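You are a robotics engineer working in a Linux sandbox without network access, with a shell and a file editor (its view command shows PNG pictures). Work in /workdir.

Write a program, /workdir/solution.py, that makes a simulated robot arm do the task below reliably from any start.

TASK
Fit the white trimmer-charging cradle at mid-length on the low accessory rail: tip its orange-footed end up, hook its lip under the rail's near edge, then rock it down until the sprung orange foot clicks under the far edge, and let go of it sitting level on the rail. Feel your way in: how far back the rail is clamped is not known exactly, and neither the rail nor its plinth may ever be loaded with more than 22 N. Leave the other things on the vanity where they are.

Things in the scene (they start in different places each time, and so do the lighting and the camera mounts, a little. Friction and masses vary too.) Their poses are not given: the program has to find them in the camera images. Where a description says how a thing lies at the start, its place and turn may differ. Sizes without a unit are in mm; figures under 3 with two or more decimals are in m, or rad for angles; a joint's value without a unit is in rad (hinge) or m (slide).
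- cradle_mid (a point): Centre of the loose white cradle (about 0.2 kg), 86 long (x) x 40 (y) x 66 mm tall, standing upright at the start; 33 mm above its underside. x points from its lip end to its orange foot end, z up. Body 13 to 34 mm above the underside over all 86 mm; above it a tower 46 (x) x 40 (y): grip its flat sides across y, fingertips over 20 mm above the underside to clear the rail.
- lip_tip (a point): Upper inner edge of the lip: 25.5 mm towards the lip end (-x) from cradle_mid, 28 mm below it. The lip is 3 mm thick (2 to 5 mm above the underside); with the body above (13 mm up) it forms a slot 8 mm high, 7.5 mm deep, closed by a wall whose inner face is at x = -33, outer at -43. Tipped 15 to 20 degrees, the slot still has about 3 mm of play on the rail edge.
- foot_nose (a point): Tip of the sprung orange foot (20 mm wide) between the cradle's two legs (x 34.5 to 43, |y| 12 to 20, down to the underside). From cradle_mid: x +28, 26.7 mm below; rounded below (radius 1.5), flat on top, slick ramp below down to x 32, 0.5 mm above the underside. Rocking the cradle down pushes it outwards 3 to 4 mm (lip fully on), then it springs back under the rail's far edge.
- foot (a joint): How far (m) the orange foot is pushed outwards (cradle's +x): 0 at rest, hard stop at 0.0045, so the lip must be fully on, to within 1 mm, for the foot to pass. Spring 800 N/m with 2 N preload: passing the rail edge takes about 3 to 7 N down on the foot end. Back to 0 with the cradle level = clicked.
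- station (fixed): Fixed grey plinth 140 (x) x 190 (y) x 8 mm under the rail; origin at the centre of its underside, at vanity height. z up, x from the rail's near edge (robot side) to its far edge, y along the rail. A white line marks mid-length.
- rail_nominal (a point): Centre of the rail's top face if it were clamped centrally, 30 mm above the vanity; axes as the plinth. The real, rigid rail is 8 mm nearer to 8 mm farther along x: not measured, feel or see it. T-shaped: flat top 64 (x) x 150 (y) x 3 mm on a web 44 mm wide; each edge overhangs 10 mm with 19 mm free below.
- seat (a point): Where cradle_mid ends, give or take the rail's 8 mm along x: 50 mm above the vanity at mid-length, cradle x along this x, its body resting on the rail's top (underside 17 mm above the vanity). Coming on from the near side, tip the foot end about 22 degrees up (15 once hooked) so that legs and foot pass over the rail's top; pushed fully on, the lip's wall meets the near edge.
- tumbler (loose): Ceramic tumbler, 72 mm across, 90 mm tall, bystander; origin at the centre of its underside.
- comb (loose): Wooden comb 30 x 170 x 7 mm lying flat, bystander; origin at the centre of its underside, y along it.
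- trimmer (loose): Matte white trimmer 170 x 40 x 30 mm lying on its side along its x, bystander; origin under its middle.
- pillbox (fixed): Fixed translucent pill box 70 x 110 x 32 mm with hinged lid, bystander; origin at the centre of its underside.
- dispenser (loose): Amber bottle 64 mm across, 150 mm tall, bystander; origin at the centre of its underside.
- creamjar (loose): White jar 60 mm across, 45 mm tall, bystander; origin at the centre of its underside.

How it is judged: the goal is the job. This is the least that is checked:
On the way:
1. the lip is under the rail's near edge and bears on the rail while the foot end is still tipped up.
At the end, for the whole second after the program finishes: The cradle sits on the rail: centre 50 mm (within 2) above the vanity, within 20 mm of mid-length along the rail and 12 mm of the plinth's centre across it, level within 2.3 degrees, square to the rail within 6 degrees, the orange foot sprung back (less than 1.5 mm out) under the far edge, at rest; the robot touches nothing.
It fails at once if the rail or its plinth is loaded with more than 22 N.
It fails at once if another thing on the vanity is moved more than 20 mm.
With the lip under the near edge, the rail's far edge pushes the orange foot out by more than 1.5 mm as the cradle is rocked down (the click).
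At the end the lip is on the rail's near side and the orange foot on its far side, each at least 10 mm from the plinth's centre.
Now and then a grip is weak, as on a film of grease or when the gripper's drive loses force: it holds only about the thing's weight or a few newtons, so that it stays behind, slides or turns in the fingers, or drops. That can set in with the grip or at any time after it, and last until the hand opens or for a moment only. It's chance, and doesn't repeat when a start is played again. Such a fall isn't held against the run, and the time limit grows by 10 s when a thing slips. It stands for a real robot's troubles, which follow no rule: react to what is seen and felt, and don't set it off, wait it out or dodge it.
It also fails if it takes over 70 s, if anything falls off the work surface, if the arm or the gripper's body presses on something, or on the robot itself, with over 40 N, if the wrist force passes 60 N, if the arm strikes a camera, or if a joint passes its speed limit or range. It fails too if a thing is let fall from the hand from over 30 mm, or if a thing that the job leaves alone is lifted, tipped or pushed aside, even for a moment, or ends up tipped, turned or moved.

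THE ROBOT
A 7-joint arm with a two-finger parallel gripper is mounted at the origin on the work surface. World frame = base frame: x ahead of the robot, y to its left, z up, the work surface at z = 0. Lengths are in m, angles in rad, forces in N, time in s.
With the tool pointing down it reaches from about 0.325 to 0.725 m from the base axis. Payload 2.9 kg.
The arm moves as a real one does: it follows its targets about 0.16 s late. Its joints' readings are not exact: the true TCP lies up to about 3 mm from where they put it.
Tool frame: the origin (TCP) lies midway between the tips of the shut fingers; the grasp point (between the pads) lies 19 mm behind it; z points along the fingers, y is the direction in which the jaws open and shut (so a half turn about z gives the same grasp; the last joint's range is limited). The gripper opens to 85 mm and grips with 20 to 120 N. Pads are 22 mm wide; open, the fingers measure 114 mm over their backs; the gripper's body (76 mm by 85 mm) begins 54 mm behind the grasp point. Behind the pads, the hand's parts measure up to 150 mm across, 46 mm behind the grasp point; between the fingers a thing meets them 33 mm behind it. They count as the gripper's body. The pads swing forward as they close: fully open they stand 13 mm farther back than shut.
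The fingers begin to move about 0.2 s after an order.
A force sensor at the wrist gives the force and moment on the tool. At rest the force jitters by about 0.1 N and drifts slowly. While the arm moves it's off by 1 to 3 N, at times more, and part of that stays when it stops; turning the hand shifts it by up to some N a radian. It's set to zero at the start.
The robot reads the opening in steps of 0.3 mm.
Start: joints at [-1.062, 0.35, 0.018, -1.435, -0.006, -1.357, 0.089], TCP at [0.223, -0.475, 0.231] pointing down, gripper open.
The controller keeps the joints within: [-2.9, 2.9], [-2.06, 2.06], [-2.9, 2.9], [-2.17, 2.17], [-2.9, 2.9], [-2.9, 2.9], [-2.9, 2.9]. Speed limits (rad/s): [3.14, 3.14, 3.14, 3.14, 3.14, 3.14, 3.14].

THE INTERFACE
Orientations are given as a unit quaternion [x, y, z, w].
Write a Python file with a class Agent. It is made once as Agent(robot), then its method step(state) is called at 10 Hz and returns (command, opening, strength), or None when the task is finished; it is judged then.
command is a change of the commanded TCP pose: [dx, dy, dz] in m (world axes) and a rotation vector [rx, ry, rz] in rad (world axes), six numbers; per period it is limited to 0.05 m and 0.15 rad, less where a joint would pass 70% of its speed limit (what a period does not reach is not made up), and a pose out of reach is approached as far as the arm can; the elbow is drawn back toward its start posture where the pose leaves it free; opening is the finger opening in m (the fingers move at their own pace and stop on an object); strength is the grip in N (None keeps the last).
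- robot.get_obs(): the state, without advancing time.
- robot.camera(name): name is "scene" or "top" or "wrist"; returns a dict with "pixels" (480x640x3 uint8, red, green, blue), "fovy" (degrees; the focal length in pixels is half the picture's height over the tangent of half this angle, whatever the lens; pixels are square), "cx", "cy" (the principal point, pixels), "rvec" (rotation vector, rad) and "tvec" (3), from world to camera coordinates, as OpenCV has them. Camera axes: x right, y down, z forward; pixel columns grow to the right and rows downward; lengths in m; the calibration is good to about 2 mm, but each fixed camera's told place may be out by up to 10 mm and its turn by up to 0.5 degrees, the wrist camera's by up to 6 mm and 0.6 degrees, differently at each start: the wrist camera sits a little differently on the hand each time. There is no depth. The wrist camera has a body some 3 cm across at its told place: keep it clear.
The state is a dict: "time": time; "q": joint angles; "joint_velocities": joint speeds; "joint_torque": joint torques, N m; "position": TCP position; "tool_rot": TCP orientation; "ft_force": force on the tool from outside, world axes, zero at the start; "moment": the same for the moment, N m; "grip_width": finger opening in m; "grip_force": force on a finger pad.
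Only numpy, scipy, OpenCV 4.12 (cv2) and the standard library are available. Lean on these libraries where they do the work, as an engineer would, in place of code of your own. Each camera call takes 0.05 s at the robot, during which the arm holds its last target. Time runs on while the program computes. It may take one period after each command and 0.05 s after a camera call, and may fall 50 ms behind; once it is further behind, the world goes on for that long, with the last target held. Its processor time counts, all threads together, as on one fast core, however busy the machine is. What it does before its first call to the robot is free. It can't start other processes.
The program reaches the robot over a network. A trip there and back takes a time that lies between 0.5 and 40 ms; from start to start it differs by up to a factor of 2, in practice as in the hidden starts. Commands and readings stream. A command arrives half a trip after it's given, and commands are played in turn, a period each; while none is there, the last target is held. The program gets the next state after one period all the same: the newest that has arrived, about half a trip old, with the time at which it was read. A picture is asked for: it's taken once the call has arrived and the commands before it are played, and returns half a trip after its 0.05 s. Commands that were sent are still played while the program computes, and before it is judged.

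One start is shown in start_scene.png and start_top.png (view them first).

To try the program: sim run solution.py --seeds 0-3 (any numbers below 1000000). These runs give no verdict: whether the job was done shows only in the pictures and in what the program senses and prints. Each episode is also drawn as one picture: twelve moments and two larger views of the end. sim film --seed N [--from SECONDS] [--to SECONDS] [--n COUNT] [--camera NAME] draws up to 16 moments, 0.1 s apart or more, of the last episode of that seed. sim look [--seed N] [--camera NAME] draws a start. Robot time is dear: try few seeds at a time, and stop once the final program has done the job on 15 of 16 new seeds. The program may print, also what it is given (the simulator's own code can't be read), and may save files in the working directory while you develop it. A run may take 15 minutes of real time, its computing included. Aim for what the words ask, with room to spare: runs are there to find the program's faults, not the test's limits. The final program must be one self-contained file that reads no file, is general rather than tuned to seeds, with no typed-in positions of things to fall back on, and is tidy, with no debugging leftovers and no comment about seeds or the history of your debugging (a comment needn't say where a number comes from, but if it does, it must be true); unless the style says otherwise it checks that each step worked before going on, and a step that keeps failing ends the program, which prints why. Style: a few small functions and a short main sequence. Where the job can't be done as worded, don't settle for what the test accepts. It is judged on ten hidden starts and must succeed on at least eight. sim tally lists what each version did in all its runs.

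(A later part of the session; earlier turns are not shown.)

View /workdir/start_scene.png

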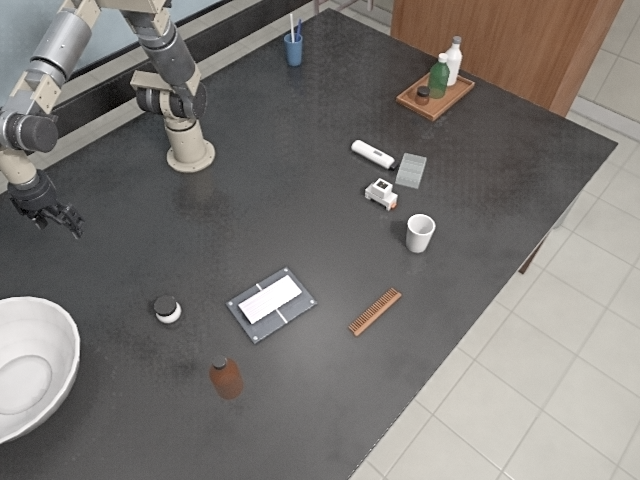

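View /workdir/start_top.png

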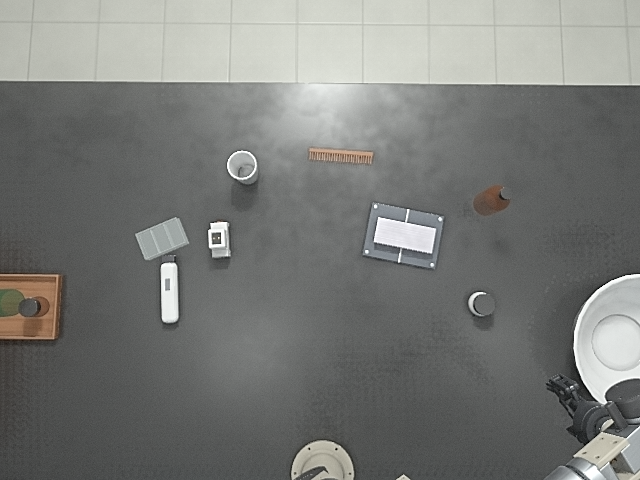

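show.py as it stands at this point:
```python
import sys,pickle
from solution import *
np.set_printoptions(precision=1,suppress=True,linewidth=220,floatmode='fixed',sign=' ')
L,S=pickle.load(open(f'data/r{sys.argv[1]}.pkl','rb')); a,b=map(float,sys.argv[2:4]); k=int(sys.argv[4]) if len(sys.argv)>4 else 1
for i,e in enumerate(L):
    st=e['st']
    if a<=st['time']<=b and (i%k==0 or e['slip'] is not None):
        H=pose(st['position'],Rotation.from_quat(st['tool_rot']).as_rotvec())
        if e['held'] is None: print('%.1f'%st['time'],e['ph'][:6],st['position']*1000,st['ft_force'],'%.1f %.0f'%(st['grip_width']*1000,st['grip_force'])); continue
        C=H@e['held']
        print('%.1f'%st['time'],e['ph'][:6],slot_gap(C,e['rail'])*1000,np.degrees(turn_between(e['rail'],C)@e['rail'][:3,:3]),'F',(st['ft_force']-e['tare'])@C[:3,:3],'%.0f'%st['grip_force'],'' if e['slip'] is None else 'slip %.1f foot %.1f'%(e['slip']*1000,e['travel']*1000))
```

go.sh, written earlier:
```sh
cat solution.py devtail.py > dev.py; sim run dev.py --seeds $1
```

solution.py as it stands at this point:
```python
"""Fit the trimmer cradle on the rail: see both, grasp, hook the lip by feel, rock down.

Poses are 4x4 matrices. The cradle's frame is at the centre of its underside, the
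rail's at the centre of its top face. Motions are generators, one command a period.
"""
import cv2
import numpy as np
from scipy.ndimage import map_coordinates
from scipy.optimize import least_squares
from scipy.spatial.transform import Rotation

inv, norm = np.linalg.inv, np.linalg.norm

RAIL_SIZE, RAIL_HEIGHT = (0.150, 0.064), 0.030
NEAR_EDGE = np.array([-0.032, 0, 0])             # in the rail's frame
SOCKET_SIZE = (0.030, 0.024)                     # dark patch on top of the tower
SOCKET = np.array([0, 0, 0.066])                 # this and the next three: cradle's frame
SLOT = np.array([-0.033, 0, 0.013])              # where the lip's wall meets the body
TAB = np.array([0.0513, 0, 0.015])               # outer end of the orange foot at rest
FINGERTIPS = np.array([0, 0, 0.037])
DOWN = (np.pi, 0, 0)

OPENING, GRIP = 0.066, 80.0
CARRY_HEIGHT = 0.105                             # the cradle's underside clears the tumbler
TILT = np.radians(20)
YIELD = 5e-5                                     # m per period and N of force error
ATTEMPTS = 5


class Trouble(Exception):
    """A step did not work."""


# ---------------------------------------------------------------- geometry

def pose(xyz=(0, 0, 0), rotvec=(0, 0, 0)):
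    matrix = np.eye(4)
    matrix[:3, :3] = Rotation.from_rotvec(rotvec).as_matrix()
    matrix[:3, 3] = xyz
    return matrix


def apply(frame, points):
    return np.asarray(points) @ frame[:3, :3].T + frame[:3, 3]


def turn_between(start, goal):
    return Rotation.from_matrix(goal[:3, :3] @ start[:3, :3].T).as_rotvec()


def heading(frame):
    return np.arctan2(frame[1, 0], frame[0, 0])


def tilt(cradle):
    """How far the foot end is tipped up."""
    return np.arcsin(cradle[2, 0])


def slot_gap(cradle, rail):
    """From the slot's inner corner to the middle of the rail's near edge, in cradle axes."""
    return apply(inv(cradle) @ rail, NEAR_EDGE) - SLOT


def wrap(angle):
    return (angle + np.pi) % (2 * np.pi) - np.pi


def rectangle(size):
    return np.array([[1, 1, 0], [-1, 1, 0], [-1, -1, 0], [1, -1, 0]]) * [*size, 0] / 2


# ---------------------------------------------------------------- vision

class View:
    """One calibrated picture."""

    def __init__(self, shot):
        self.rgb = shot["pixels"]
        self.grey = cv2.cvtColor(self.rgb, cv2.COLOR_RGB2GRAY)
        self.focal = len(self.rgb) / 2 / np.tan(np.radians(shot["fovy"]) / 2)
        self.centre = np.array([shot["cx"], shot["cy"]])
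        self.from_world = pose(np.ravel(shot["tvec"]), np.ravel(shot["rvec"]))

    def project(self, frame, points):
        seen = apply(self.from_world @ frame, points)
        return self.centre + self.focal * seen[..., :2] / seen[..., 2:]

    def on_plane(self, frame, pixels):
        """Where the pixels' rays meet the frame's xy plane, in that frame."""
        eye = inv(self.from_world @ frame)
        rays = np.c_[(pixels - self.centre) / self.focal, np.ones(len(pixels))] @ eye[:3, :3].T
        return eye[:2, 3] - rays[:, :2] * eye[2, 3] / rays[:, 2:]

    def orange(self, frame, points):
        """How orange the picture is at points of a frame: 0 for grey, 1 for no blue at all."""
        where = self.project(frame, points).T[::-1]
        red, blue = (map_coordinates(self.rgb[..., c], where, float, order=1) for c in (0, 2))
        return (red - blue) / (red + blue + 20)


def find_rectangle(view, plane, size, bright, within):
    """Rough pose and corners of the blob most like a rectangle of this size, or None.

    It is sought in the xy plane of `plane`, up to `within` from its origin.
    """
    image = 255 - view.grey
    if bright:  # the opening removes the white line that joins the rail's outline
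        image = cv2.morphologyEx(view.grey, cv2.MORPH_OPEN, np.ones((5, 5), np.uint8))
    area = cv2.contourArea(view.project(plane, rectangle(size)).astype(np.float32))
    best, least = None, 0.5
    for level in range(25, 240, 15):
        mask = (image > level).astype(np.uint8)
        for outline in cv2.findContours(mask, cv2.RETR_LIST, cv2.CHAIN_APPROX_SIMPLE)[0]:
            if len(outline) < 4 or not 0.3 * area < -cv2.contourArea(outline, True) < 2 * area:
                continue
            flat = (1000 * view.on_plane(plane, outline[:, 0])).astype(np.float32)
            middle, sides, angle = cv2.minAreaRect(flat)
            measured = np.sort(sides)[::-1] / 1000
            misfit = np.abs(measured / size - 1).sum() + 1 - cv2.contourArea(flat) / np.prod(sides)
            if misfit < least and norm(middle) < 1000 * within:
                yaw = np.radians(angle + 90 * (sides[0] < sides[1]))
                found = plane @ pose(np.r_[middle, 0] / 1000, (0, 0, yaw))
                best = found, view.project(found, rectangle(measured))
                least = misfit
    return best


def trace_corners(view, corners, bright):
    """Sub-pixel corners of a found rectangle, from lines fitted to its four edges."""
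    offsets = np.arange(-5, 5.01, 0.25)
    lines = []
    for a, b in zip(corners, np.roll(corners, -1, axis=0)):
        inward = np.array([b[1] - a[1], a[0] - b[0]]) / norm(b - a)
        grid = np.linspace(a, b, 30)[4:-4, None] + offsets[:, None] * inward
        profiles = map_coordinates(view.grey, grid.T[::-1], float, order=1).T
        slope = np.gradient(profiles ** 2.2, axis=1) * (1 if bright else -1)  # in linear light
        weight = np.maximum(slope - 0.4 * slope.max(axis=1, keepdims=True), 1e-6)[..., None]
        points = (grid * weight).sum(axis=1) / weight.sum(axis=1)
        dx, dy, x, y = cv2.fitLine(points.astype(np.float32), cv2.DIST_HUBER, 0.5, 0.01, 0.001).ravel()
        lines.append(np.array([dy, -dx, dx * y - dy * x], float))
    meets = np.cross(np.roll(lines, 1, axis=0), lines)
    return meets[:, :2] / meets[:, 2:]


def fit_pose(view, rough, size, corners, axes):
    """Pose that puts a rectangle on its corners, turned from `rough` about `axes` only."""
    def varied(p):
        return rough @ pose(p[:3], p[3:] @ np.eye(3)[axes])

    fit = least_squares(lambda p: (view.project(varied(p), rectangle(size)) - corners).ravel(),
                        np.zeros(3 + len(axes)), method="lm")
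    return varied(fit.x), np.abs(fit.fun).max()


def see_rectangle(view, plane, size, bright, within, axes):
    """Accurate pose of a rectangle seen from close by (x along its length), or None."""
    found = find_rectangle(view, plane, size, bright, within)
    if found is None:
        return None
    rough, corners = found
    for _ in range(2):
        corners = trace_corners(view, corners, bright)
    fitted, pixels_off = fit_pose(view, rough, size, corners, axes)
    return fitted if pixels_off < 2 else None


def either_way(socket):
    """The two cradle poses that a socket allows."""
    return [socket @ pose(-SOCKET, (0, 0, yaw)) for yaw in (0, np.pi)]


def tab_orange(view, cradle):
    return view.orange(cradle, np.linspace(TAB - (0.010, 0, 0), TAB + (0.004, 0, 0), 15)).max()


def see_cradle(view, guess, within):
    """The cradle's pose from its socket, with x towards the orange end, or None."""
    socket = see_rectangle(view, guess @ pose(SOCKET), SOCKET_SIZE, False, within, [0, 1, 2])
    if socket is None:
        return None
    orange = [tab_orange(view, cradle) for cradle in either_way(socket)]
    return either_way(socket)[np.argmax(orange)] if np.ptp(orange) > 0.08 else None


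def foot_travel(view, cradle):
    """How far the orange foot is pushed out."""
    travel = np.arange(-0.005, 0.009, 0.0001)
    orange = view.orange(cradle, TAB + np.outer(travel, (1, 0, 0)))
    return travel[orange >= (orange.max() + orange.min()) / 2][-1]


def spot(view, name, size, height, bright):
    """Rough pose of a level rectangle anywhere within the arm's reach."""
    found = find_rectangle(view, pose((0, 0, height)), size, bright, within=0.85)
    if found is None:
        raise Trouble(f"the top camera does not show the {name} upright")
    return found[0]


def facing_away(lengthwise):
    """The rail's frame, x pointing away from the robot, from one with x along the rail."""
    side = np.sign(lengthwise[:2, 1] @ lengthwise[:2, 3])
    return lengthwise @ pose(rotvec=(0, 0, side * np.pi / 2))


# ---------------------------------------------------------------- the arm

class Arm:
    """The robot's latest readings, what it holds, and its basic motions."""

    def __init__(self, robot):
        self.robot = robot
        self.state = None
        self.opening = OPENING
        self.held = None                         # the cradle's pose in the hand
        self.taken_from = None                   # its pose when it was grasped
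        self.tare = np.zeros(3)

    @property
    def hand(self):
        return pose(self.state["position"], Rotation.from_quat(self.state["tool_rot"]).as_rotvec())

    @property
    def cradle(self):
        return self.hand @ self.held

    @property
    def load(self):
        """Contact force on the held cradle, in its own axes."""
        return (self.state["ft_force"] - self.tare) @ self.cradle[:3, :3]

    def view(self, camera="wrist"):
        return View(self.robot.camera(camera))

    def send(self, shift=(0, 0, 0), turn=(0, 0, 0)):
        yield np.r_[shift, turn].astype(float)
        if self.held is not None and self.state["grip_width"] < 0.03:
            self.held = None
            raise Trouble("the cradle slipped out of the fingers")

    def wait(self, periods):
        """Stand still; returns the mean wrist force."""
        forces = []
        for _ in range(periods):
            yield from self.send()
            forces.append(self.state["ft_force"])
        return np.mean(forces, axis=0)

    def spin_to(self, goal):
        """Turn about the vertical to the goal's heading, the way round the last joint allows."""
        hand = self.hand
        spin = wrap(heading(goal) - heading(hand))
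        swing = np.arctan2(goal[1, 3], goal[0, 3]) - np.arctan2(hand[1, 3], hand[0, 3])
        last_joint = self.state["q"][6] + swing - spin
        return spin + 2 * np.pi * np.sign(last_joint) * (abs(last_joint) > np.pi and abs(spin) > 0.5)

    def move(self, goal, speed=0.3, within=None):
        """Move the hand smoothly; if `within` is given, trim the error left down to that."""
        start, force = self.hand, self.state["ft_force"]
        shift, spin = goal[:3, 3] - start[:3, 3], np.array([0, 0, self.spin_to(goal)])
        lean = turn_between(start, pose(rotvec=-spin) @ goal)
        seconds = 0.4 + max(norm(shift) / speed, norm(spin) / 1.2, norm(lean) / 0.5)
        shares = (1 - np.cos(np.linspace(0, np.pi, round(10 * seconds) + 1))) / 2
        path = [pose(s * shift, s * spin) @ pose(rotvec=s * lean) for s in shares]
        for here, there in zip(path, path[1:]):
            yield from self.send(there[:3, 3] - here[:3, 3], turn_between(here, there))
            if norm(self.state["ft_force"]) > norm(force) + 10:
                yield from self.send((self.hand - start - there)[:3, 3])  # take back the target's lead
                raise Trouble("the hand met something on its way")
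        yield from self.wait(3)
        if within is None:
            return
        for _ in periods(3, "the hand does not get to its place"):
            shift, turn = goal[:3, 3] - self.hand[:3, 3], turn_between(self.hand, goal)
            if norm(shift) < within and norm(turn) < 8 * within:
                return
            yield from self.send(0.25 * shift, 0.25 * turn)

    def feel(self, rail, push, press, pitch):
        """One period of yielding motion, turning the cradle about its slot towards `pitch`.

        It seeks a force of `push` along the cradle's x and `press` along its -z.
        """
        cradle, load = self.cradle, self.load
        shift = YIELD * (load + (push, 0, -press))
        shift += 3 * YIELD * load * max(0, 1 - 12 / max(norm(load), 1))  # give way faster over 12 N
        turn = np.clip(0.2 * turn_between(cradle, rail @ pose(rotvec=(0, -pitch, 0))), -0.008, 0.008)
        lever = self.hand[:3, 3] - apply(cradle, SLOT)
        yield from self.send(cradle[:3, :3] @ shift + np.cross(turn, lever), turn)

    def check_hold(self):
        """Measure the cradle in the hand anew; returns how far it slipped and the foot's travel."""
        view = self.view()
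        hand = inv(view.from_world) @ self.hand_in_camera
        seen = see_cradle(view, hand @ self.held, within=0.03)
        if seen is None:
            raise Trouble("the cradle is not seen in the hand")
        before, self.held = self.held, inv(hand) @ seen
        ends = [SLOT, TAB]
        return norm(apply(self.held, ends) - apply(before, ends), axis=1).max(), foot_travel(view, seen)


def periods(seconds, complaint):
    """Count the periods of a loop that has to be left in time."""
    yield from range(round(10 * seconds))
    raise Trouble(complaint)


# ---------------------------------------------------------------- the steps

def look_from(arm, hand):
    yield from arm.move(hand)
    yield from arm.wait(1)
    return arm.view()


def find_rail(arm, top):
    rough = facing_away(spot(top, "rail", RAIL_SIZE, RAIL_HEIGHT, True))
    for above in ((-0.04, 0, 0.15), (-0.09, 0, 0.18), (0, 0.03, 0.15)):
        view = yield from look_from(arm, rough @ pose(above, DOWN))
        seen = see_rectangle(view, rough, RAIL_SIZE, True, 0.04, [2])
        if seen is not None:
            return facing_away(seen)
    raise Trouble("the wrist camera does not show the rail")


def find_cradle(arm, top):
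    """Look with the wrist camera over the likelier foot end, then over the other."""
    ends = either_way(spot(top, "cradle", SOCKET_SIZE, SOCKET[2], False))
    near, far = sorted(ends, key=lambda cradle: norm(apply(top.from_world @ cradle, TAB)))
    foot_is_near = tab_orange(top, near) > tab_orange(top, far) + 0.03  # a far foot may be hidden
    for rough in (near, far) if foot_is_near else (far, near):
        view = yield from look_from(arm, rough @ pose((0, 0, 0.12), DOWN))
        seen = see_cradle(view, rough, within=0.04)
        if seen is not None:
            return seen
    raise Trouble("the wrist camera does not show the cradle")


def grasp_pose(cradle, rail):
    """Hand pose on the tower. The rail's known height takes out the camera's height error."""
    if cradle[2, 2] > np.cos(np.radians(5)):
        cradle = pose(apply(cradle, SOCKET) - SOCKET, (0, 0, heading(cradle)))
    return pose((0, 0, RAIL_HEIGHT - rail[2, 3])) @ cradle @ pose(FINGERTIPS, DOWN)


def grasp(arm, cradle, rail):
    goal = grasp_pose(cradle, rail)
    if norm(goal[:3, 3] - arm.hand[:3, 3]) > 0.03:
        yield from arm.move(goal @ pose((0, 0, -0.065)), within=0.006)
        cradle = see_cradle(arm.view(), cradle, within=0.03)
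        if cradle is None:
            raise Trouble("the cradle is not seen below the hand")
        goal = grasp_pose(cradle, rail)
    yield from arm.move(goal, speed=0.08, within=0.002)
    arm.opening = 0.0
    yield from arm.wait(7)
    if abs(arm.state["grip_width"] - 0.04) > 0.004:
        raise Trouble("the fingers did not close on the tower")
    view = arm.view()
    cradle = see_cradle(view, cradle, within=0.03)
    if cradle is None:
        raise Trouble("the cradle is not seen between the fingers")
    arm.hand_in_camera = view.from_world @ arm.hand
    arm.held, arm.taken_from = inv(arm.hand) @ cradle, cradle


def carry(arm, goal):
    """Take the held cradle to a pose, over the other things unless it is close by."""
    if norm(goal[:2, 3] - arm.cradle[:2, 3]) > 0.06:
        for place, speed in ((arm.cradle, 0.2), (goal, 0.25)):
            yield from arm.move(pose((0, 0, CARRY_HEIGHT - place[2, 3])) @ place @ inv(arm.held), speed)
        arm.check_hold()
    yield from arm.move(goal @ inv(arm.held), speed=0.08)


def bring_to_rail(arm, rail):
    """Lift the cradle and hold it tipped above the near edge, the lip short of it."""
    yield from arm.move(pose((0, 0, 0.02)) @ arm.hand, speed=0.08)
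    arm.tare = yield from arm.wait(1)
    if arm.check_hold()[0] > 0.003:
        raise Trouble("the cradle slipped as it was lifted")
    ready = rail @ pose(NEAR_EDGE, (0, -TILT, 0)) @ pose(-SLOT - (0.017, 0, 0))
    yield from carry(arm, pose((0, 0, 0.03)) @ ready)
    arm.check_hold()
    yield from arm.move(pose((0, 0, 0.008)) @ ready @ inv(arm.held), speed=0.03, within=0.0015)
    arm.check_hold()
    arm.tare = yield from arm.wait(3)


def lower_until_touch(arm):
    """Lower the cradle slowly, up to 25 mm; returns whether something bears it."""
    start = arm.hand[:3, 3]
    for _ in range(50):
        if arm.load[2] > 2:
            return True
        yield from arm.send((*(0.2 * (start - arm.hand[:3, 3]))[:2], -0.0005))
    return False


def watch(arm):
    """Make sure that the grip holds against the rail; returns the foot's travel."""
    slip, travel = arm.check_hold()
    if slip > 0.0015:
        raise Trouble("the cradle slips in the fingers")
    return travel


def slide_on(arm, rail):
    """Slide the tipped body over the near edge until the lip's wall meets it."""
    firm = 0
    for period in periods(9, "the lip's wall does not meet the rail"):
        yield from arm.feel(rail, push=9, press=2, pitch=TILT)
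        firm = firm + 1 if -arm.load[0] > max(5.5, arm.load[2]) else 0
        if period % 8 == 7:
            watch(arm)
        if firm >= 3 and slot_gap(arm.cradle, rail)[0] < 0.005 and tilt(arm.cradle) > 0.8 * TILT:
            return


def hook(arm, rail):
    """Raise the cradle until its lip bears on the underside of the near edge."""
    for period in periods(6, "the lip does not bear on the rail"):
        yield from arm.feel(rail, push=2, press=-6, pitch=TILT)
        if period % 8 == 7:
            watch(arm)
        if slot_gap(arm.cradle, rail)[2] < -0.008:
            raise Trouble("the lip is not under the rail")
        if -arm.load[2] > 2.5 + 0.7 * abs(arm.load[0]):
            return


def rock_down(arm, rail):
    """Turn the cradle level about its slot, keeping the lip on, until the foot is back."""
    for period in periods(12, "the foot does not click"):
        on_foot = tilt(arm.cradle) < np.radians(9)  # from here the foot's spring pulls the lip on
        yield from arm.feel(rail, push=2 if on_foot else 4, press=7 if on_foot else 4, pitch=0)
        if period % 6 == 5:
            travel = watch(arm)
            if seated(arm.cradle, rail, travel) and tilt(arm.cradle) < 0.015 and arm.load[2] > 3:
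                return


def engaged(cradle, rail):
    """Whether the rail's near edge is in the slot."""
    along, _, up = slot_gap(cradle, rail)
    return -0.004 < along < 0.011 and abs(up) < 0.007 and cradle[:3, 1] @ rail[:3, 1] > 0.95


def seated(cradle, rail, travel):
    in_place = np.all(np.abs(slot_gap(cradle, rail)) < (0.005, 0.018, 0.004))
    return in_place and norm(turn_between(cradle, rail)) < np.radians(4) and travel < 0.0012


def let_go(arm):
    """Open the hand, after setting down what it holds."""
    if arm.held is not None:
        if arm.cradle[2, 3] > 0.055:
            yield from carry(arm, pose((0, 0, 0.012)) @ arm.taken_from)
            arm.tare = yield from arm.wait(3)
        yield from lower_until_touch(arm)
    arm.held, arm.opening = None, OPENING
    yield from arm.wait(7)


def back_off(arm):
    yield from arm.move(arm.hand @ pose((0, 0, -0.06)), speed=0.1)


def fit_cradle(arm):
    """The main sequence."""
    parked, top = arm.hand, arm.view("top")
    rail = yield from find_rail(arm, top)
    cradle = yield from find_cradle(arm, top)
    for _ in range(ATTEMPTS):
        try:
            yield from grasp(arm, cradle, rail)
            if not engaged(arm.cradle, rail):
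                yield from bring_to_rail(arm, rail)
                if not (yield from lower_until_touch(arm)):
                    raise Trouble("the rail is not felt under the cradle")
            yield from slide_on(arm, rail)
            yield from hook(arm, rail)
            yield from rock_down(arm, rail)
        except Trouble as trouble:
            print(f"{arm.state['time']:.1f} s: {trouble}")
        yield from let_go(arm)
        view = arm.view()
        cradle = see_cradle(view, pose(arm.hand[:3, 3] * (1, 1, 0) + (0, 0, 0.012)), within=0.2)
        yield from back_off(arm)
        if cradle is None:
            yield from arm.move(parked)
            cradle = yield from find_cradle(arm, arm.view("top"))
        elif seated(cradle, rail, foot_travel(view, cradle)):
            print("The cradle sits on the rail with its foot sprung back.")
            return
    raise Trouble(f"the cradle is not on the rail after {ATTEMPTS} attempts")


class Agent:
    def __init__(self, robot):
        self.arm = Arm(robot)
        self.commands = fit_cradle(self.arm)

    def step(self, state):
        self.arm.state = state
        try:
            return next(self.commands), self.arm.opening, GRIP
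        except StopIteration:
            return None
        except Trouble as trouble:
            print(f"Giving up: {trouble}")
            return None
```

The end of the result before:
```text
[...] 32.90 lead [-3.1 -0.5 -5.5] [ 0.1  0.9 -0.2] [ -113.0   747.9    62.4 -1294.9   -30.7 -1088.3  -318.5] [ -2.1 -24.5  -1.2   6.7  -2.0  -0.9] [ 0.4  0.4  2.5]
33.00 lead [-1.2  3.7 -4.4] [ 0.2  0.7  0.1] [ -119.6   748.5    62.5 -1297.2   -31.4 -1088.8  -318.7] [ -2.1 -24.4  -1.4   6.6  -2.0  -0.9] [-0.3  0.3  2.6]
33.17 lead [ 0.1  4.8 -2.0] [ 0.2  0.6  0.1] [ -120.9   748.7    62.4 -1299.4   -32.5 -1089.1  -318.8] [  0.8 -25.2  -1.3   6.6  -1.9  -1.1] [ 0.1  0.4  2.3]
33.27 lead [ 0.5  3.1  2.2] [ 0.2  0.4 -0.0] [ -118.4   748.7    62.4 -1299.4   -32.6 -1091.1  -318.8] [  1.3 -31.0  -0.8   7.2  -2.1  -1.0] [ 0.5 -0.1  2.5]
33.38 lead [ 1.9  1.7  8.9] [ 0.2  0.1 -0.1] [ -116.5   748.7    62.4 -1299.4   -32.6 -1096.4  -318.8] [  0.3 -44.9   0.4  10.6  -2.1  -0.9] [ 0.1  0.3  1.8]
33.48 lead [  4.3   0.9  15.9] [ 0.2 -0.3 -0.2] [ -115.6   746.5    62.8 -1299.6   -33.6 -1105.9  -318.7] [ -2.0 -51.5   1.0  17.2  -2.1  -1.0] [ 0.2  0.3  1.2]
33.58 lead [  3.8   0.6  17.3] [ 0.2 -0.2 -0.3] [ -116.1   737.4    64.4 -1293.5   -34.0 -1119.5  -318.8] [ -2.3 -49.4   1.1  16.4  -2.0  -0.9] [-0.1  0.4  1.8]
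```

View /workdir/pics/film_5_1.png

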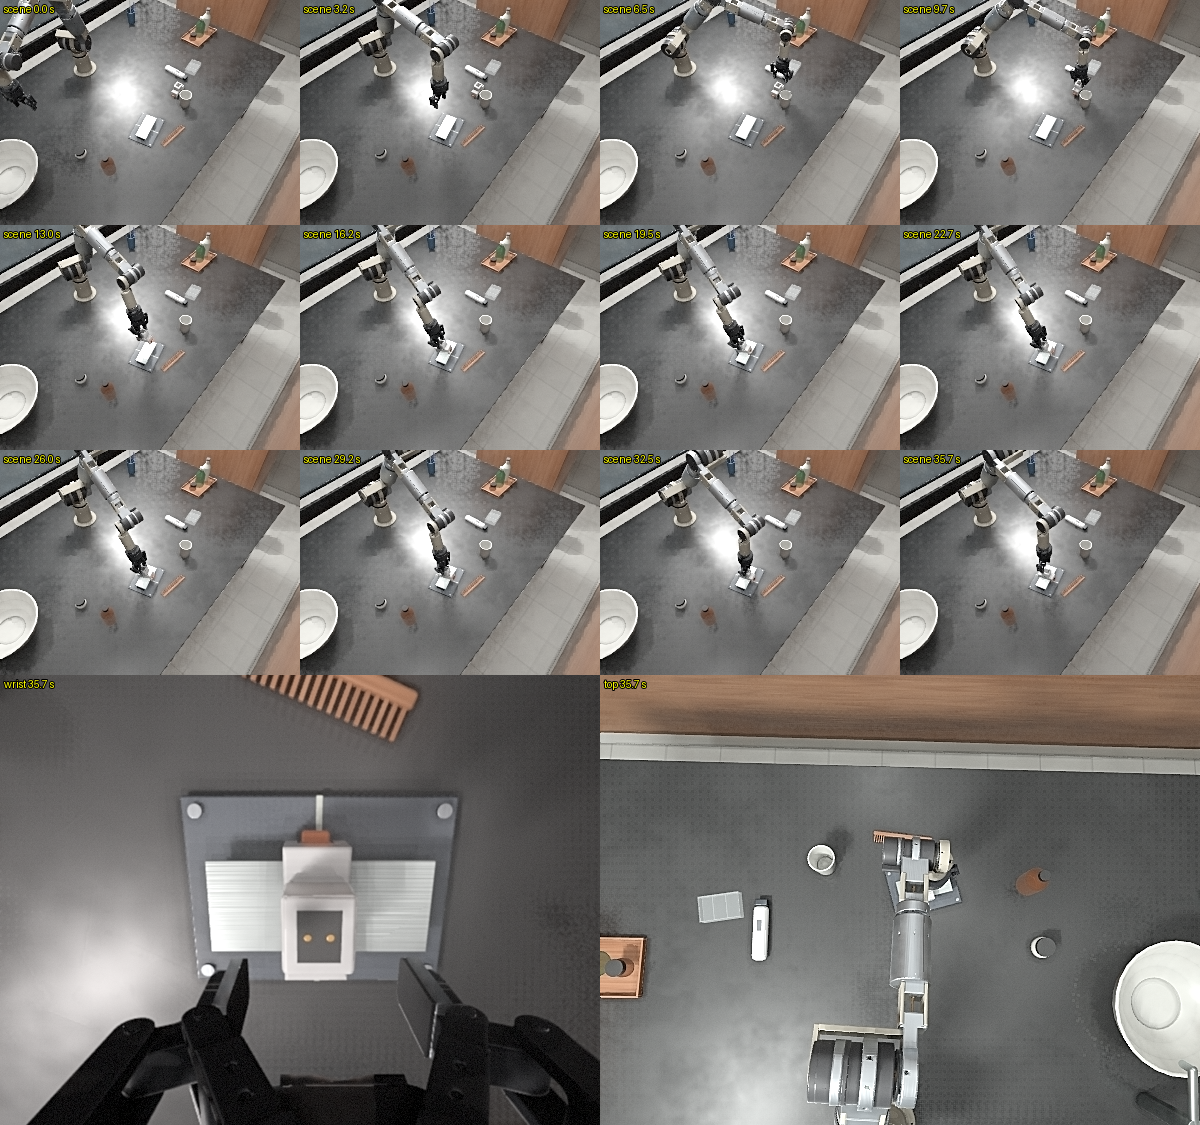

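```bash
cd /workdir; python3 - <<'E'
s=open('solution.py').read()
def rep(a,b,new):
    global s
    i=s.index(a); j=s.index(b,i); s=s[:i]+new+s[j:]
def sub(a,b):
    global s
    assert a in s,a; s=s.replace(a,b)
sub("TILT = np.radians(20)\n","TILT = 22                                        # degrees, foot end up, on coming to the rail\nCREEP = 0.6                                      # degrees a second; joints that keep moving do not stick\n")
sub('''    """How far the foot end is tipped up."""
    return np.arcsin(cradle[2, 0])''','''    """By how many degrees the foot end is tipped up."""
    return np.degrees(np.arcsin(cradle[2, 0]))''')
sub("        self.opening = OPENING\n","        self.aim = None                          # where the commands so far send the hand\n        self.rocking = 0.0                       # degrees a second, foot end down\n        self.opening = OPENING\n")
sub("        yield np.r_[shift, turn].astype(float)\n","""        place = self.aim[:3, 3]
        self.aim = pose(place + shift, turn) @ pose(-place) @ self.aim
        yield np.r_[shift, turn].astype(float)
""")
rep("    def move(","    def check_hold",'''    def move(self, goal, speed=0.3):
        """Move the hand smoothly through free space."""
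        start, force, self.rocking = self.aim, norm(self.state["ft_force"]), 0.0
        shift, spin = goal[:3, 3] - start[:3, 3], np.array([0, 0, self.spin_to(goal)])
        lean = turn_between(start, pose(rotvec=-spin) @ goal)
        seconds = 0.4 + max(norm(shift) / speed, norm(spin) / 1.2, norm(lean) / 0.5)
        shares = (1 - np.cos(np.linspace(0, np.pi, round(10 * seconds) + 1))) / 2
        path = [pose(s * shift, s * spin) @ pose(rotvec=s * lean) for s in shares]
        for here, there in zip(path, path[1:]):
            yield from self.send(*difference(here, there))
            if norm(self.state["ft_force"]) > force + 8:
                yield from self.send(*difference(self.aim, self.hand))
                raise Trouble("the hand met something on its way")
        yield from self.wait(3)

    def settle(self):
        """Trim away the hand's remaining error, gently, as the joints have backlash."""
        goal = self.aim
        for period in periods(4, "the hand does not get to its place"):
            shift, turn = difference(self.hand, goal)
            if max(norm(shift), norm(turn) / 5) < (0.0015 if period < 10 else 0.005):
                return
            yield from self.send(0.07 * shift, 0.07 * turn)
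            self.aim = goal

    def nudge(self, shift, rock):
        """One period: shift the cradle along its own axes while rocking it about its slot."""
        self.rocking += np.clip(rock - self.rocking, -0.3, 0.3)
        cradle = self.cradle
        turn = np.radians(self.rocking) / 10 * cradle[:3, 1]
        lever = self.hand[:3, 3] - apply(cradle, SLOT)
        yield from self.send(cradle[:3, :3] @ shift + np.cross(turn, lever), turn)

    def feel(self, push, press, rock):
        """One period of seeking a force of `push` along the cradle's x and `press` along its -z."""
        load = self.load
        excess = load * (1 - 11 / max(norm(load), 11))  # gives way faster to what is over 11 N
        yield from self.nudge(YIELD * (load + (push, 0, -press) + 2 * excess), rock)

''')
sub("def heading(",'''def difference(start, goal):
    """The shift and the turn, in world axes, from one pose to another."""
    return goal[:3, 3] - start[:3, 3], turn_between(start, goal)


def heading(''')
sub("-0.065)), within=0.006)","-0.065)))")
sub("    yield from arm.move(goal, speed=0.08, within=0.002)\n","    yield from arm.move(goal, speed=0.08)\n    yield from arm.settle()\n")
sub("""        cradle = see_cradle(arm.view(), cradle, within=0.03)
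        if cradle is None:
            raise Trouble("the cradle is not seen below""","""        yield from arm.settle()
        cradle = see_cradle(arm.view(), cradle, within=0.03)
        if cradle is None:
            raise Trouble("the cradle is not seen below""")
rep("    ready = rail @","def watch",'''    ready = rail @ pose(NEAR_EDGE, (0, -np.radians(TILT), 0)) @ pose(-SLOT - (0.014, 0, 0))
    yield from carry(arm, ready @ pose((0, 0, 0.03)))
    arm.check_hold()
    yield from arm.move(ready @ pose((0, 0, 0.009)) @ inv(arm.held), speed=0.03)
    yield from arm.settle()
    arm.check_hold()
    arm.tare = yield from arm.wait(3)


def lower_until_touch(arm):
    """Lower the cradle slowly, up to 24 mm; returns whether something bears it."""
    for _ in range(60):
        if arm.load[2] > 1.5:
            return True
        yield from arm.nudge((0, 0, -0.0004), CREEP)
    return False


''')
rep("def slide_on","def engaged",'''def tip_up(arm):
    """Raise the foot end of a cradle that was taken up again on the rail."""
    for period in periods(8, "the foot end does not come up"):
        if tilt(arm.cradle) > 17:
            return
        yield from arm.feel(push=2, press=2, rock=-2.5)
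        if period % 8 == 7:
            watch(arm)


def slide_on(arm, rail):
    """Slide the tipped body over the near edge until the lip's wall meets it."""
    firm = 0
    for period in periods(10, "the lip's wall does not meet the rail"):
        yield from arm.feel(push=8, press=2, rock=CREEP if tilt(arm.cradle) > 16 else 0)
        firm = firm + 1 if -arm.load[0] > max(4, arm.load[2]) else 0
        if period % 8 == 7:
            watch(arm)
        if firm >= 3 and slot_gap(arm.cradle, rail)[0] < 0.005:
            return


def hook(arm, rail):
    """Raise the cradle until its lip bears on the underside of the near edge."""
    start = slot_gap(arm.cradle, rail)[2]
    for period in periods(6, "the lip does not bear on the rail"):
        yield from arm.feel(push=3, press=-4, rock=1.2 if tilt(arm.cradle) > 13 else 0)
        if period % 8 == 7:
            watch(arm)
        risen = start - slot_gap(arm.cradle, rail)[2]
        if risen > 0.007:
            raise Trouble("the lip is not under the rail")
        if -arm.load[2] > 1.5 + 0.4 * abs(arm.load[0]):
            return


def rock_down(arm, rail):
    """Turn the cradle level about its slot, keeping the lip on, until the foot is back."""
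    for period in periods(11, "the foot does not click"):
        angle = tilt(arm.cradle)
        push, press = (4, 3) if angle > 8 else (2, 6)  # at last the foot's spring pulls the lip on
        yield from arm.feel(push, press, rock=min(3.5, 2 * angle))
        if period % 6 == 5:
            travel = watch(arm)
            if seated(arm.cradle, rail, travel) and angle < 1 and arm.load[2] > 3:
                return


''')
sub("        self.arm.state = state\n","        self.arm.state = state\n        if self.arm.aim is None:\n            self.arm.aim = self.arm.hand\n")
sub('''            yield from slide_on(arm, rail)
            yield from hook(arm, rail)
''','''            if tilt(arm.cradle) > 6:  # any lower, and the foot is already on its way past the edge
                yield from tip_up(arm)
                yield from slide_on(arm, rail)
                yield from hook(arm, rail)
''')
open('solution.py','w').write(s)
E
sh go.sh 1; python3 show.py 2953 15 70 2
```

```text
seed 1: ran (36.65 s)
  peaks (forces smoothed over 0.04 s; joint_speed as a share of its limit): {'wrist_N': 8.52, 'joint_speed': 0.68}
  printed:
    The cradle sits on the rail with its foot sprung back.
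    KEY 2953
    find_rai@0.0 F2 | find_cra@2.7 F2 | grasp@5.0 F7 | bring_to@9.7 F6 | lower_un@18.0 F1 | slide_on@20.8 F7 | hook@25.5 F7 | rock_dow@27.9 F8 | let_go@33.2 F8 | back_off@34.0 F3 | end@35.3 F2
    foot [-0.1  0.2 -0.1 -0.3 -0.1 -0.2  0.6  2.2  3.2  2.9  0.4  0.2] gap [ 2.7  1.1 -0.4] rot [ 0.2  0.8 -0.3] maxslip 13.0 mingrip 70 q7 1.99 q3 0.37
seed 1 drawn, picture: /workdir/pics/film_6_1.png
1 run
15.1 bring_ [ 10.5  -1.8 -40.5] [ -0.1 -20.7  -0.2] F [-0.1  0.1  0.4] 88 
15.3 bring_ [ 12.9  -1.1 -32.9] [ -0.1 -21.7  -0.3] F [-0.3  0.3 -0.3] 88 
15.5 bring_ [ 13.6   0.5 -31.3] [ -0.3 -22.1  -0.5] F [ 0.0  0.6  0.1] 88 slip 0.3 foot 0.5
15.8 bring_ [ 15.7   1.3 -30.5] [ -0.3 -22.0  -0.6] F [-0.3  0.5 -0.0] 88 
16.0 bring_ [ 17.2  -0.5 -27.6] [ -0.2 -21.8  -0.5] F [-0.2  0.4  0.6] 88 
16.2 bring_ [ 15.6  -0.4 -23.5] [ -0.2 -21.9  -0.5] F [-0.4  0.4  0.4] 88 
16.4 bring_ [ 14.7  -0.2 -18.2] [ -0.2 -22.0  -0.5] F [-0.2  0.5  0.2] 88 
16.6 bring_ [ 14.4  -0.1 -13.3] [ -0.1 -22.0  -0.5] F [ 0.1  0.6  0.2] 88 
16.8 bring_ [ 14.3  -0.1 -10.7] [ -0.1 -22.0  -0.5] F [-0.3  0.6  0.3] 88 
17.0 bring_ [ 14.2   0.0 -10.1] [ -0.1 -22.0  -0.5] F [-0.2  0.5  0.3] 88 
17.2 bring_ [ 13.8   0.3 -10.1] [ -0.1 -22.0  -0.5] F [-0.2  0.6  0.3] 88 
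17.4 bring_ [13.5  0.6 -9.9] [ -0.2 -22.1  -0.5] F [-0.2  0.6  0.2] 88 
17.6 bring_ [13.8 -0.0 -9.8] [  0.1 -22.1  -0.4] F [-0.2  0.7  0.2] 88 slip 0.3 foot 0.0
17.9 bring_ [14.1 -0.3 -9.7] [  0.2 -22.1  -0.3] F [-0.1  0.8  0.1] 88 
18.1 lower_ [14.1 -0.4 -9.6] [  0.2 -22.1  -0.3] F [ 0.1 -0.1  0.0] 88 
18.3 lower_ [14.1 -0.4 -9.1] [  0.2 -22.0  -0.3] F [ 0.1 -0.2  0.0] 88 
18.5 lower_ [13.8 -1.0 -8.2] [  0.2 -21.9  -0.2] F [-0.2 -0.2  0.3] 88 
18.7 lower_ [12.6 -3.2 -6.9] [  0.3 -21.9   0.0] F [ 0.4 -0.2 -0.1] 88 
18.9 lower_ [12.8 -3.4 -6.1] [  0.3 -21.7   0.0] F [ 0.2 -0.5  0.1] 88 
19.1 lower_ [13.9 -1.2 -5.7] [  0.2 -21.6  -0.2] F [ 0.0 -0.4 -0.1] 88 
19.3 lower_ [14.1 -0.7 -5.0] [  0.2 -21.5  -0.3] F [ 0.0 -0.5 -0.2] 88 
19.5 lower_ [14.1 -0.7 -4.1] [  0.2 -21.3  -0.3] F [ 0.1 -0.4  0.0] 88 
19.7 lower_ [14.0 -0.8 -3.3] [  0.3 -21.2  -0.4] F [-0.1 -0.6  0.2] 88 
19.9 lower_ [14.1 -0.7 -2.5] [  0.2 -21.1  -0.3] F [-0.2 -0.4 -0.2] 88 
20.1 lower_ [14.2 -0.5 -1.7] [  0.2 -21.0  -0.3] F [-0.3 -0.3 -0.2] 88 
20.3 lower_ [14.2 -0.5 -0.8] [  0.2 -20.8  -0.3] F [-0.3 -0.3 -0.2] 88 
20.5 lower_ [14.2 -0.5 -0.0] [  0.2 -20.7  -0.3] F [-0.0 -0.3 -0.2] 88 
20.7 lower_ [14.2 -0.4  0.8] [  0.2 -20.6  -0.3] F [ 0.2 -0.5  0.2] 88 
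20.9 slide_ [14.0 -0.3  1.2] [  0.4 -20.5  -0.9] F [-0.8 -0.3  4.5] 88 
21.1 slide_ [ 13.7   0.3   1.2] [  0.3 -20.4  -0.6] F [-0.7  0.7  7.0] 89 
21.3 slide_ [ 13.4   0.8   1.2] [  0.2 -20.3  -0.5] F [-0.6  0.7  6.1] 89 
21.5 slide_ [ 13.2   1.1   1.1] [  0.2 -20.1  -0.5] F [-0.5  0.2  3.5] 88 
21.6 slide_ [ 13.1   1.5   1.0] [ -0.1 -19.9  -0.6] F [-0.3 -0.2  1.8] 88 slip 0.2 foot 0.4
21.8 slide_ [ 12.0   0.5   0.9] [ -0.1 -19.9  -0.4] F [ 0.2 -0.4  0.8] 88 
22.0 slide_ [11.0 -0.3  0.9] [ -0.0 -19.8  -0.4] F [-0.4 -0.3  0.8] 88 
22.2 slide_ [10.0 -0.4  0.9] [ -0.0 -19.7  -0.3] F [-0.2 -0.1  1.2] 88 
22.4 slide_ [ 9.2 -0.3  0.9] [ -0.0 -19.5  -0.3] F [-0.4 -0.3  2.2] 88 
22.5 slide_ [ 8.9 -0.1  0.9] [ -0.1 -19.4  -0.3] F [-0.3 -0.2  2.4] 88 slip 0.1 foot 0.0
22.7 slide_ [ 8.3 -0.0  0.9] [ -0.1 -19.3  -0.3] F [-0.5 -0.1  3.0] 88 
22.9 slide_ [ 7.7 -0.0  0.9] [ -0.1 -19.2  -0.3] F [-0.2 -0.1  3.2] 88 
23.1 slide_ [ 7.0 -0.1  0.9] [ -0.1 -19.1  -0.3] F [-0.5  0.0  2.9] 88 
23.3 slide_ [ 6.2 -0.2  0.8] [ -0.1 -19.0  -0.3] F [-0.2 -0.1  2.4] 88 
23.4 slide_ [ 5.9 -0.2  0.9] [ -0.1 -18.9  -0.3] F [-0.3 -0.1  2.4] 88 slip 0.1 foot 0.1
23.5 slide_ [ 5.3 -0.3  0.8] [ -0.1 -18.8  -0.4] F [-0.2 -0.1  1.9] 88 
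23.7 slide_ [ 4.7 -0.3  0.8] [ -0.1 -18.7  -0.3] F [-0.3 -0.1  1.6] 88 
23.9 slide_ [ 4.0 -0.2  0.8] [ -0.1 -18.6  -0.3] F [-0.2 -0.2  1.5] 88 
24.1 slide_ [ 3.2 -0.1  0.8] [ -0.1 -18.5  -0.4] F [-0.4 -0.1  2.0] 88 
24.2 slide_ [ 2.6 -0.1  0.8] [ -0.0 -18.5  -0.3] F [-0.4 -0.1  2.1] 88 slip 0.3 foot 0.0
24.4 slide_ [ 2.0 -0.0  0.7] [ -0.0 -18.4  -0.3] F [-0.4 -0.0  2.2] 88 
24.6 slide_ [ 1.6 -0.1  0.8] [ -0.0 -18.3  -0.3] F [-0.7 -0.1  2.4] 88 
24.8 slide_ [ 1.5 -0.0  0.8] [ -0.0 -18.1  -0.4] F [-2.0  0.2  3.5] 88 
25.0 slide_ [ 1.3 -0.1  0.9] [  0.0 -18.0  -0.4] F [-3.3  0.4  3.7] 88 
25.1 slide_ [ 1.5 -0.0  0.8] [  0.1 -17.6  -0.3] F [-3.9  0.7  3.4] 88 slip 0.4 foot -0.1
25.3 slide_ [ 1.5 -0.0  0.8] [  0.1 -17.5  -0.3] F [-4.2  1.0  3.1] 88 
25.5 hook [ 1.5 -0.1  0.8] [  0.1 -17.4  -0.3] F [-4.6  0.9  2.5] 88 
25.7 hook [ 1.5 -0.0  0.7] [  0.1 -17.2  -0.3] F [-4.3  0.6  0.8] 88 
25.9 hook [ 1.5  0.4  0.1] [  0.0 -17.0  -0.4] F [-5.1  0.7 -1.0] 88 
26.1 hook [ 1.4  1.5 -0.8] [ -0.1 -16.9  -0.4] F [-5.2 -0.1 -1.1] 88 
26.3 hook [ 1.3  1.5 -1.1] [ -0.1 -16.8  -0.5] F [-5.5 -0.3 -1.4] 88 slip 0.3 foot 0.2
26.6 hook [ 1.3  1.5 -1.5] [ -0.2 -16.5  -0.4] F [-5.6 -0.5 -1.4] 88 
26.8 hook [ 1.3  1.5 -1.8] [ -0.2 -16.3  -0.3] F [-5.5 -0.6 -1.2] 88 
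27.0 hook [ 1.3  1.5 -2.1] [ -0.2 -16.1  -0.3] F [-5.5 -0.5 -1.2] 88 
27.2 hook [ 1.2  1.4 -2.4] [ -0.2 -15.9  -0.2] F [-5.5 -1.6 -2.0] 88 slip 0.1 foot -0.1
27.4 hook [ 1.2  0.9 -2.5] [ -0.2 -15.7  -0.2] F [-5.6 -1.8 -3.1] 88 
27.6 hook [ 1.2  0.5 -2.6] [ -0.1 -15.5  -0.2] F [-5.8 -2.0 -3.4] 88 
27.9 rock_d [ 1.2  0.3 -2.6] [ -0.1 -15.3  -0.2] F [-5.4 -1.7 -3.7] 88 
28.1 rock_d [ 1.2  0.3 -2.7] [ -0.1 -15.0  -0.2] F [-5.1 -1.3 -2.7] 88 
28.2 rock_d [ 1.0  0.2 -2.5] [ -0.0 -14.7  -0.3] F [-5.7 -0.5  0.8] 88 
28.4 rock_d [ 1.2 -0.2 -2.4] [  0.3 -14.1  -0.3] F [-5.6 -0.5  1.0] 88 slip 0.4 foot -0.3
28.7 rock_d [ 1.1 -0.2 -2.2] [  0.3 -13.5  -0.3] F [-5.6 -0.2  1.0] 88 
28.9 rock_d [ 1.1 -0.2 -2.0] [  0.3 -12.9  -0.3] F [-5.3 -0.2  0.9] 88 
29.1 rock_d [ 1.2 -0.3 -1.8] [  0.4 -12.1  -0.3] F [-4.8  0.1  0.7] 88 slip 0.2 foot -0.1
29.4 rock_d [ 1.2 -0.3 -1.6] [  0.4 -11.3  -0.3] F [-5.0  0.1  0.8] 88 
29.6 rock_d [ 1.1 -0.3 -1.5] [  0.4 -10.7  -0.3] F [-4.4 -0.2  1.0] 88 
29.8 rock_d [ 1.0 -0.4 -0.9] [  0.5 -10.3  -0.3] F [-3.9 -0.6  0.6] 88 slip 0.4 foot -0.2
30.1 rock_d [ 1.0 -1.3 -0.1] [ 0.6 -9.5 -0.2] F [-2.9 -1.0  0.7] 88 
30.3 rock_d [ 0.9 -1.4 -0.0] [ 0.6 -8.8 -0.2] F [-3.4 -0.1  3.2] 88 
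30.5 rock_d [ 1.1 -1.5 -0.0] [ 0.7 -7.9 -0.4] F [-3.8  0.7  5.9] 88 slip 0.4 foot 0.6
30.8 rock_d [ 1.1 -1.6 -0.1] [ 0.7 -7.1 -0.4] F [-4.2  1.0  5.7] 88 
30.9 rock_d [ 1.1 -1.6 -0.1] [ 0.6 -6.5 -0.5] F [-3.2  1.6  6.8] 89 
31.1 rock_d [ 1.0 -1.6 -0.2] [ 0.7 -5.9 -0.4] F [-2.8  1.8  7.4] 89 slip 0.2 foot 2.2
31.4 rock_d [ 1.0 -1.6 -0.2] [ 0.7 -5.2 -0.3] F [-0.8  0.6  7.3] 89 
31.6 rock_d [ 1.0 -1.6 -0.3] [ 0.6 -4.5 -0.2] F [ 0.6  0.0  6.4] 88 
31.8 rock_d [ 1.3 -1.2 -0.4] [ 0.2 -3.6 -0.3] F [ 2.0  1.7  6.8] 88 slip 0.5 foot 3.2
32.1 rock_d [ 1.2  0.2 -0.4] [ 0.1 -2.9 -0.3] F [ 2.5  2.3  7.1] 89 
32.3 rock_d [ 1.1  0.5 -0.5] [ 0.1 -2.3 -0.4] F [ 2.1  1.7  7.4] 89 
32.5 rock_d [ 1.1  0.6 -0.6] [ 0.1 -1.5 -0.4] F [ 1.5  1.7  7.5] 89 slip 0.1 foot 2.9
32.8 rock_d [ 2.7  1.3 -0.6] [ 0.1 -0.5 -0.4] F [-0.1 -0.4  7.3] 89 
33.0 rock_d [ 2.6  1.3 -0.6] [ 0.1  0.0 -0.5] F [-0.7 -0.1  8.0] 89 
33.2 let_go [633.2 -93.9  59.1] [-0.8  0.3  5.6] 38.3 89
33.5 let_go [633.3 -93.8  59.0] [-1.0  0.3  5.6] 38.3 89
33.6 let_go [633.3 -92.7  58.0] [-0.1  0.5  0.1] 62.7 0
33.9 let_go [633.6 -92.0  58.0] [ 0.3  0.4  0.2] 65.9 0
34.1 back_o [633.9 -91.1  58.0] [ 0.2  0.2  0.1] 65.9 0
34.3 back_o [633.9 -90.5  58.9] [-0.0  0.0 -0.4] 65.9 0
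34.5 back_o [632.8 -91.0  72.6] [ 0.5  0.7  0.1] 65.9 0
34.7 back_o [630.4 -92.3  90.8] [ 0.1  0.0  0.0] 65.9 0
34.9 back_o [628.0 -93.3 107.0] [ 0.3  0.1  0.2] 65.9 0
35.1 back_o [626.6 -93.6 115.9] [ 0.3  0.6  0.5] 65.9 0
35.3 end [626.1 -93.6 117.7] [ 0.2  0.5  0.3] 65.9 0
```

```bash
cd /workdir; python3 show.py 2953 9.5 15 2; python3 - <<'E'
s=open('solution.py').read()
s=s.replace("push=3, press=-4,","push=2.5, press=-5.5,").replace("else (2, 6)","else (3, 6)").replace("rock=min(3.5, 2 * angle))","rock=min(3.5, angle + 1.5))").replace("angle < 1 and","angle < 1.2 and")
open('solution.py','w').write(s)
E
sh go.sh 26; sh go.sh 21;  sh go.sh 15
```

```text
9.5 grasp [ 609.9  243.0   37.3] [-0.4  0.3  5.6] 38.6 84
9.7 bring_ [370.9 -46.3  20.2] [  0.8   0.2 -99.7] F [-0.5  0.4  6.4] 85 
10.0 bring_ [370.9 -46.4  20.1] [  0.8   0.2 -99.7] F [-0.4  0.4  6.0] 85 
10.2 bring_ [370.7 -44.8  19.5] [  0.5   0.3 -99.8] F [-0.6  1.9  4.6] 84 
10.4 bring_ [369.9 -41.8  10.7] [ -0.0   0.6 -99.7] F [ 0.1  0.3 -2.0] 84 
10.6 bring_ [371.1 -45.4   2.1] [  0.6   0.3 -99.7] F [-0.6 -0.0 -2.2] 84 
10.8 bring_ [370.9 -46.0  -0.6] [  0.6   0.2 -99.7] F [-0.3  0.2 -2.4] 84 
10.9 bring_ [371.0 -46.6   0.3] [  0.6   0.6 -99.5] F [ 0.0  0.0  0.0] 84 slip 0.5 foot 1.0
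11.1 bring_ [371.0 -46.6  -0.1] [  0.6   0.6 -99.5] F [-0.2 -0.2 -0.2] 84 
11.3 bring_ [371.0 -46.3  -7.7] [  0.5   0.7 -99.5] F [-0.2 -0.0 -0.5] 84 
11.5 bring_ [371.4 -46.7 -32.5] [  0.5   0.6 -99.5] F [ 0.1 -0.0 -0.3] 84 
11.7 bring_ [371.8 -47.0 -63.4] [  0.5   0.6 -99.5] F [ 0.5 -0.7  0.3] 84 
11.9 bring_ [371.8 -46.6 -82.6] [  0.5   0.6 -99.5] F [-0.0 -0.6  0.9] 84 
12.1 bring_ [371.7 -46.0 -86.5] [  0.4   0.7 -99.4] F [-0.0 -0.2  0.1] 84 
12.3 bring_ [370.4 -49.7 -88.1] [  0.4   0.5 -98.9] F [-0.6 -0.3 -0.2] 84 
12.5 bring_ [355.3 -72.6 -94.7] [ -0.3  -0.2 -94.5] F [-1.7 -0.1  0.4] 84 
12.7 bring_ [ 305.2 -111.3 -104.3] [ -1.7  -2.0 -85.5] F [-0.4  0.0  0.9] 84 
12.9 bring_ [ 228.0 -147.9 -111.0] [ -3.2  -4.9 -72.0] F [-0.6  0.2 -0.2] 84 
13.1 bring_ [ 137.1 -157.4 -109.6] [ -4.1  -8.3 -55.4] F [-1.2  0.1  0.1] 84 
13.3 bring_ [  55.4 -128.5 -100.7] [ -4.4 -12.3 -38.5] F [-0.2  1.1 -0.6] 84 
13.5 bring_ [  8.8 -82.0 -89.9] [ -3.4 -16.0 -22.8] F [-0.3 -0.8  0.4] 84 
13.7 bring_ [ -6.4 -34.0 -84.6] [ -2.1 -18.9 -10.8] F [ 0.8  0.3  0.1] 84 
13.9 bring_ [ -3.5  -1.6 -84.5] [ -1.3 -20.7  -3.4] F [-0.4  0.4 -0.8] 84 
14.1 bring_ [ -0.7   5.9 -85.0] [ -0.8 -21.4  -0.6] F [-0.9 -0.0  0.1] 84 
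14.2 bring_ [ 13.1   2.7 -83.5] [ -0.4 -15.0  -0.4] F [-3.7  0.7  4.8] 70 slip 13.0 foot 0.4
14.3 bring_ [ 10.8   0.3 -82.1] [ -0.1 -15.3  -0.4] F [-0.2  0.6  0.5] 87 
14.5 bring_ [  6.9   1.2 -79.2] [ -0.1 -15.9  -0.5] F [ 0.2  0.9  0.5] 88 
14.7 bring_ [  7.9   0.1 -68.3] [ -0.0 -17.1  -0.5] F [-0.2  0.2  0.5] 88 
14.9 bring_ [  8.4  -2.0 -53.7] [ -0.0 -19.0  -0.2] F [-0.5  0.4  0.1] 88 
seed 26: ran (40.1 s)
  peaks (forces smoothed over 0.04 s; joint_speed as a share of its limit): {'wrist_N': 10.97, 'joint_speed': 0.35}
  printed:
    The cradle sits on the rail with its foot sprung back.
    KEY 1194
    find_rai@0.0 F2 | find_cra@1.9 F2 | grasp@5.5 F6 | bring_to@11.4 F7 | lower_un@22.4 F1 | slide_on@25.1 F7 | hook@29.6 F6 | rock_dow@31.2 F10 | let_go@36.6 F9 | back_off@37.4 F2 | end@38.8 F2
    foot [1.  0.4 1.  0.1 0.3 0.2 0.6 1.9 3.2 3.5 0.9 1. ] gap [ 1.7 -1.2 -1. ] rot [0.3 0.7 1.9] maxslip 1.3 mingrip 83 q7 2.89 q3 0.74
seed 26 drawn, picture: /workdir/pics/film_7_26.png
1 run
seed 21: stopped at 89.83 s: the program stopped with an error, or used up its computing time (89.83 s, 0.13 s of it while the program computed)
  peaks (forces smoothed over 0.04 s; joint_speed as a share of its limit): {'wrist_N': 18.07, 'joint_speed': 0.47}
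  printed:
    Traceback (most recent call last):
      File "/workdir/dev.py", line 577, in step
        pickle.dump((LOG,SH),open(f'/workdir/data/r{k}.pkl','wb'))
        ~~~~~~~~~~~^^^^^^^^^^^^^^^^^^^^^^^^^^^^^^^^^^^^^^^^^^^^^^^
    OSError: [Errno 27] File too large
    21.7 s: the cradle slips in the fingers
    28.9 s: the cradle slipped as it was lifted
    62.6 s: the foot does not click
    KEY 0748
    KEY 0748
    KEY 0748
    KEY 0748
    KEY 0748
    80.3 s: the foot does not click
    KEY 0748
    KEY 0748
    KEY 0748
    KEY 0748
seed 21 drawn, picture: /workdir/pics/film_8_21.png
1 run
seed 15: ran (37.73 s)
  peaks (forces smoothed over 0.04 s; joint_speed as a share of its limit): {'wrist_N': 16.46, 'joint_speed': 0.57}
  printed:
    34.2 s: the cradle slips in the fingers
    The cradle sits on the rail with its foot sprung back.
    KEY 0826
    find_rai@0.0 F2 | find_cra@2.5 F1 | grasp@5.7 F4 | bring_to@10.8 F6 | lower_un@20.6 F1 | slide_on@22.9 F13 | hook@27.9 F6 | rock_dow@29.5 F14 | let_go@34.2 F11 | back_off@35.0 F3 | end@36.4 F2
    foot [0.5 0.5 0.5 0.7 0.3 0.4 0.7 0.8 2.6 3.9 4.6 0.2] gap [-0.6 -1.3 -1.8] rot [1.6 0.2 1. ] maxslip 2.0 mingrip 82 q7 1.97 q3 0.75
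seed 15 drawn, picture: /workdir/pics/film_9_15.png
1 run
```

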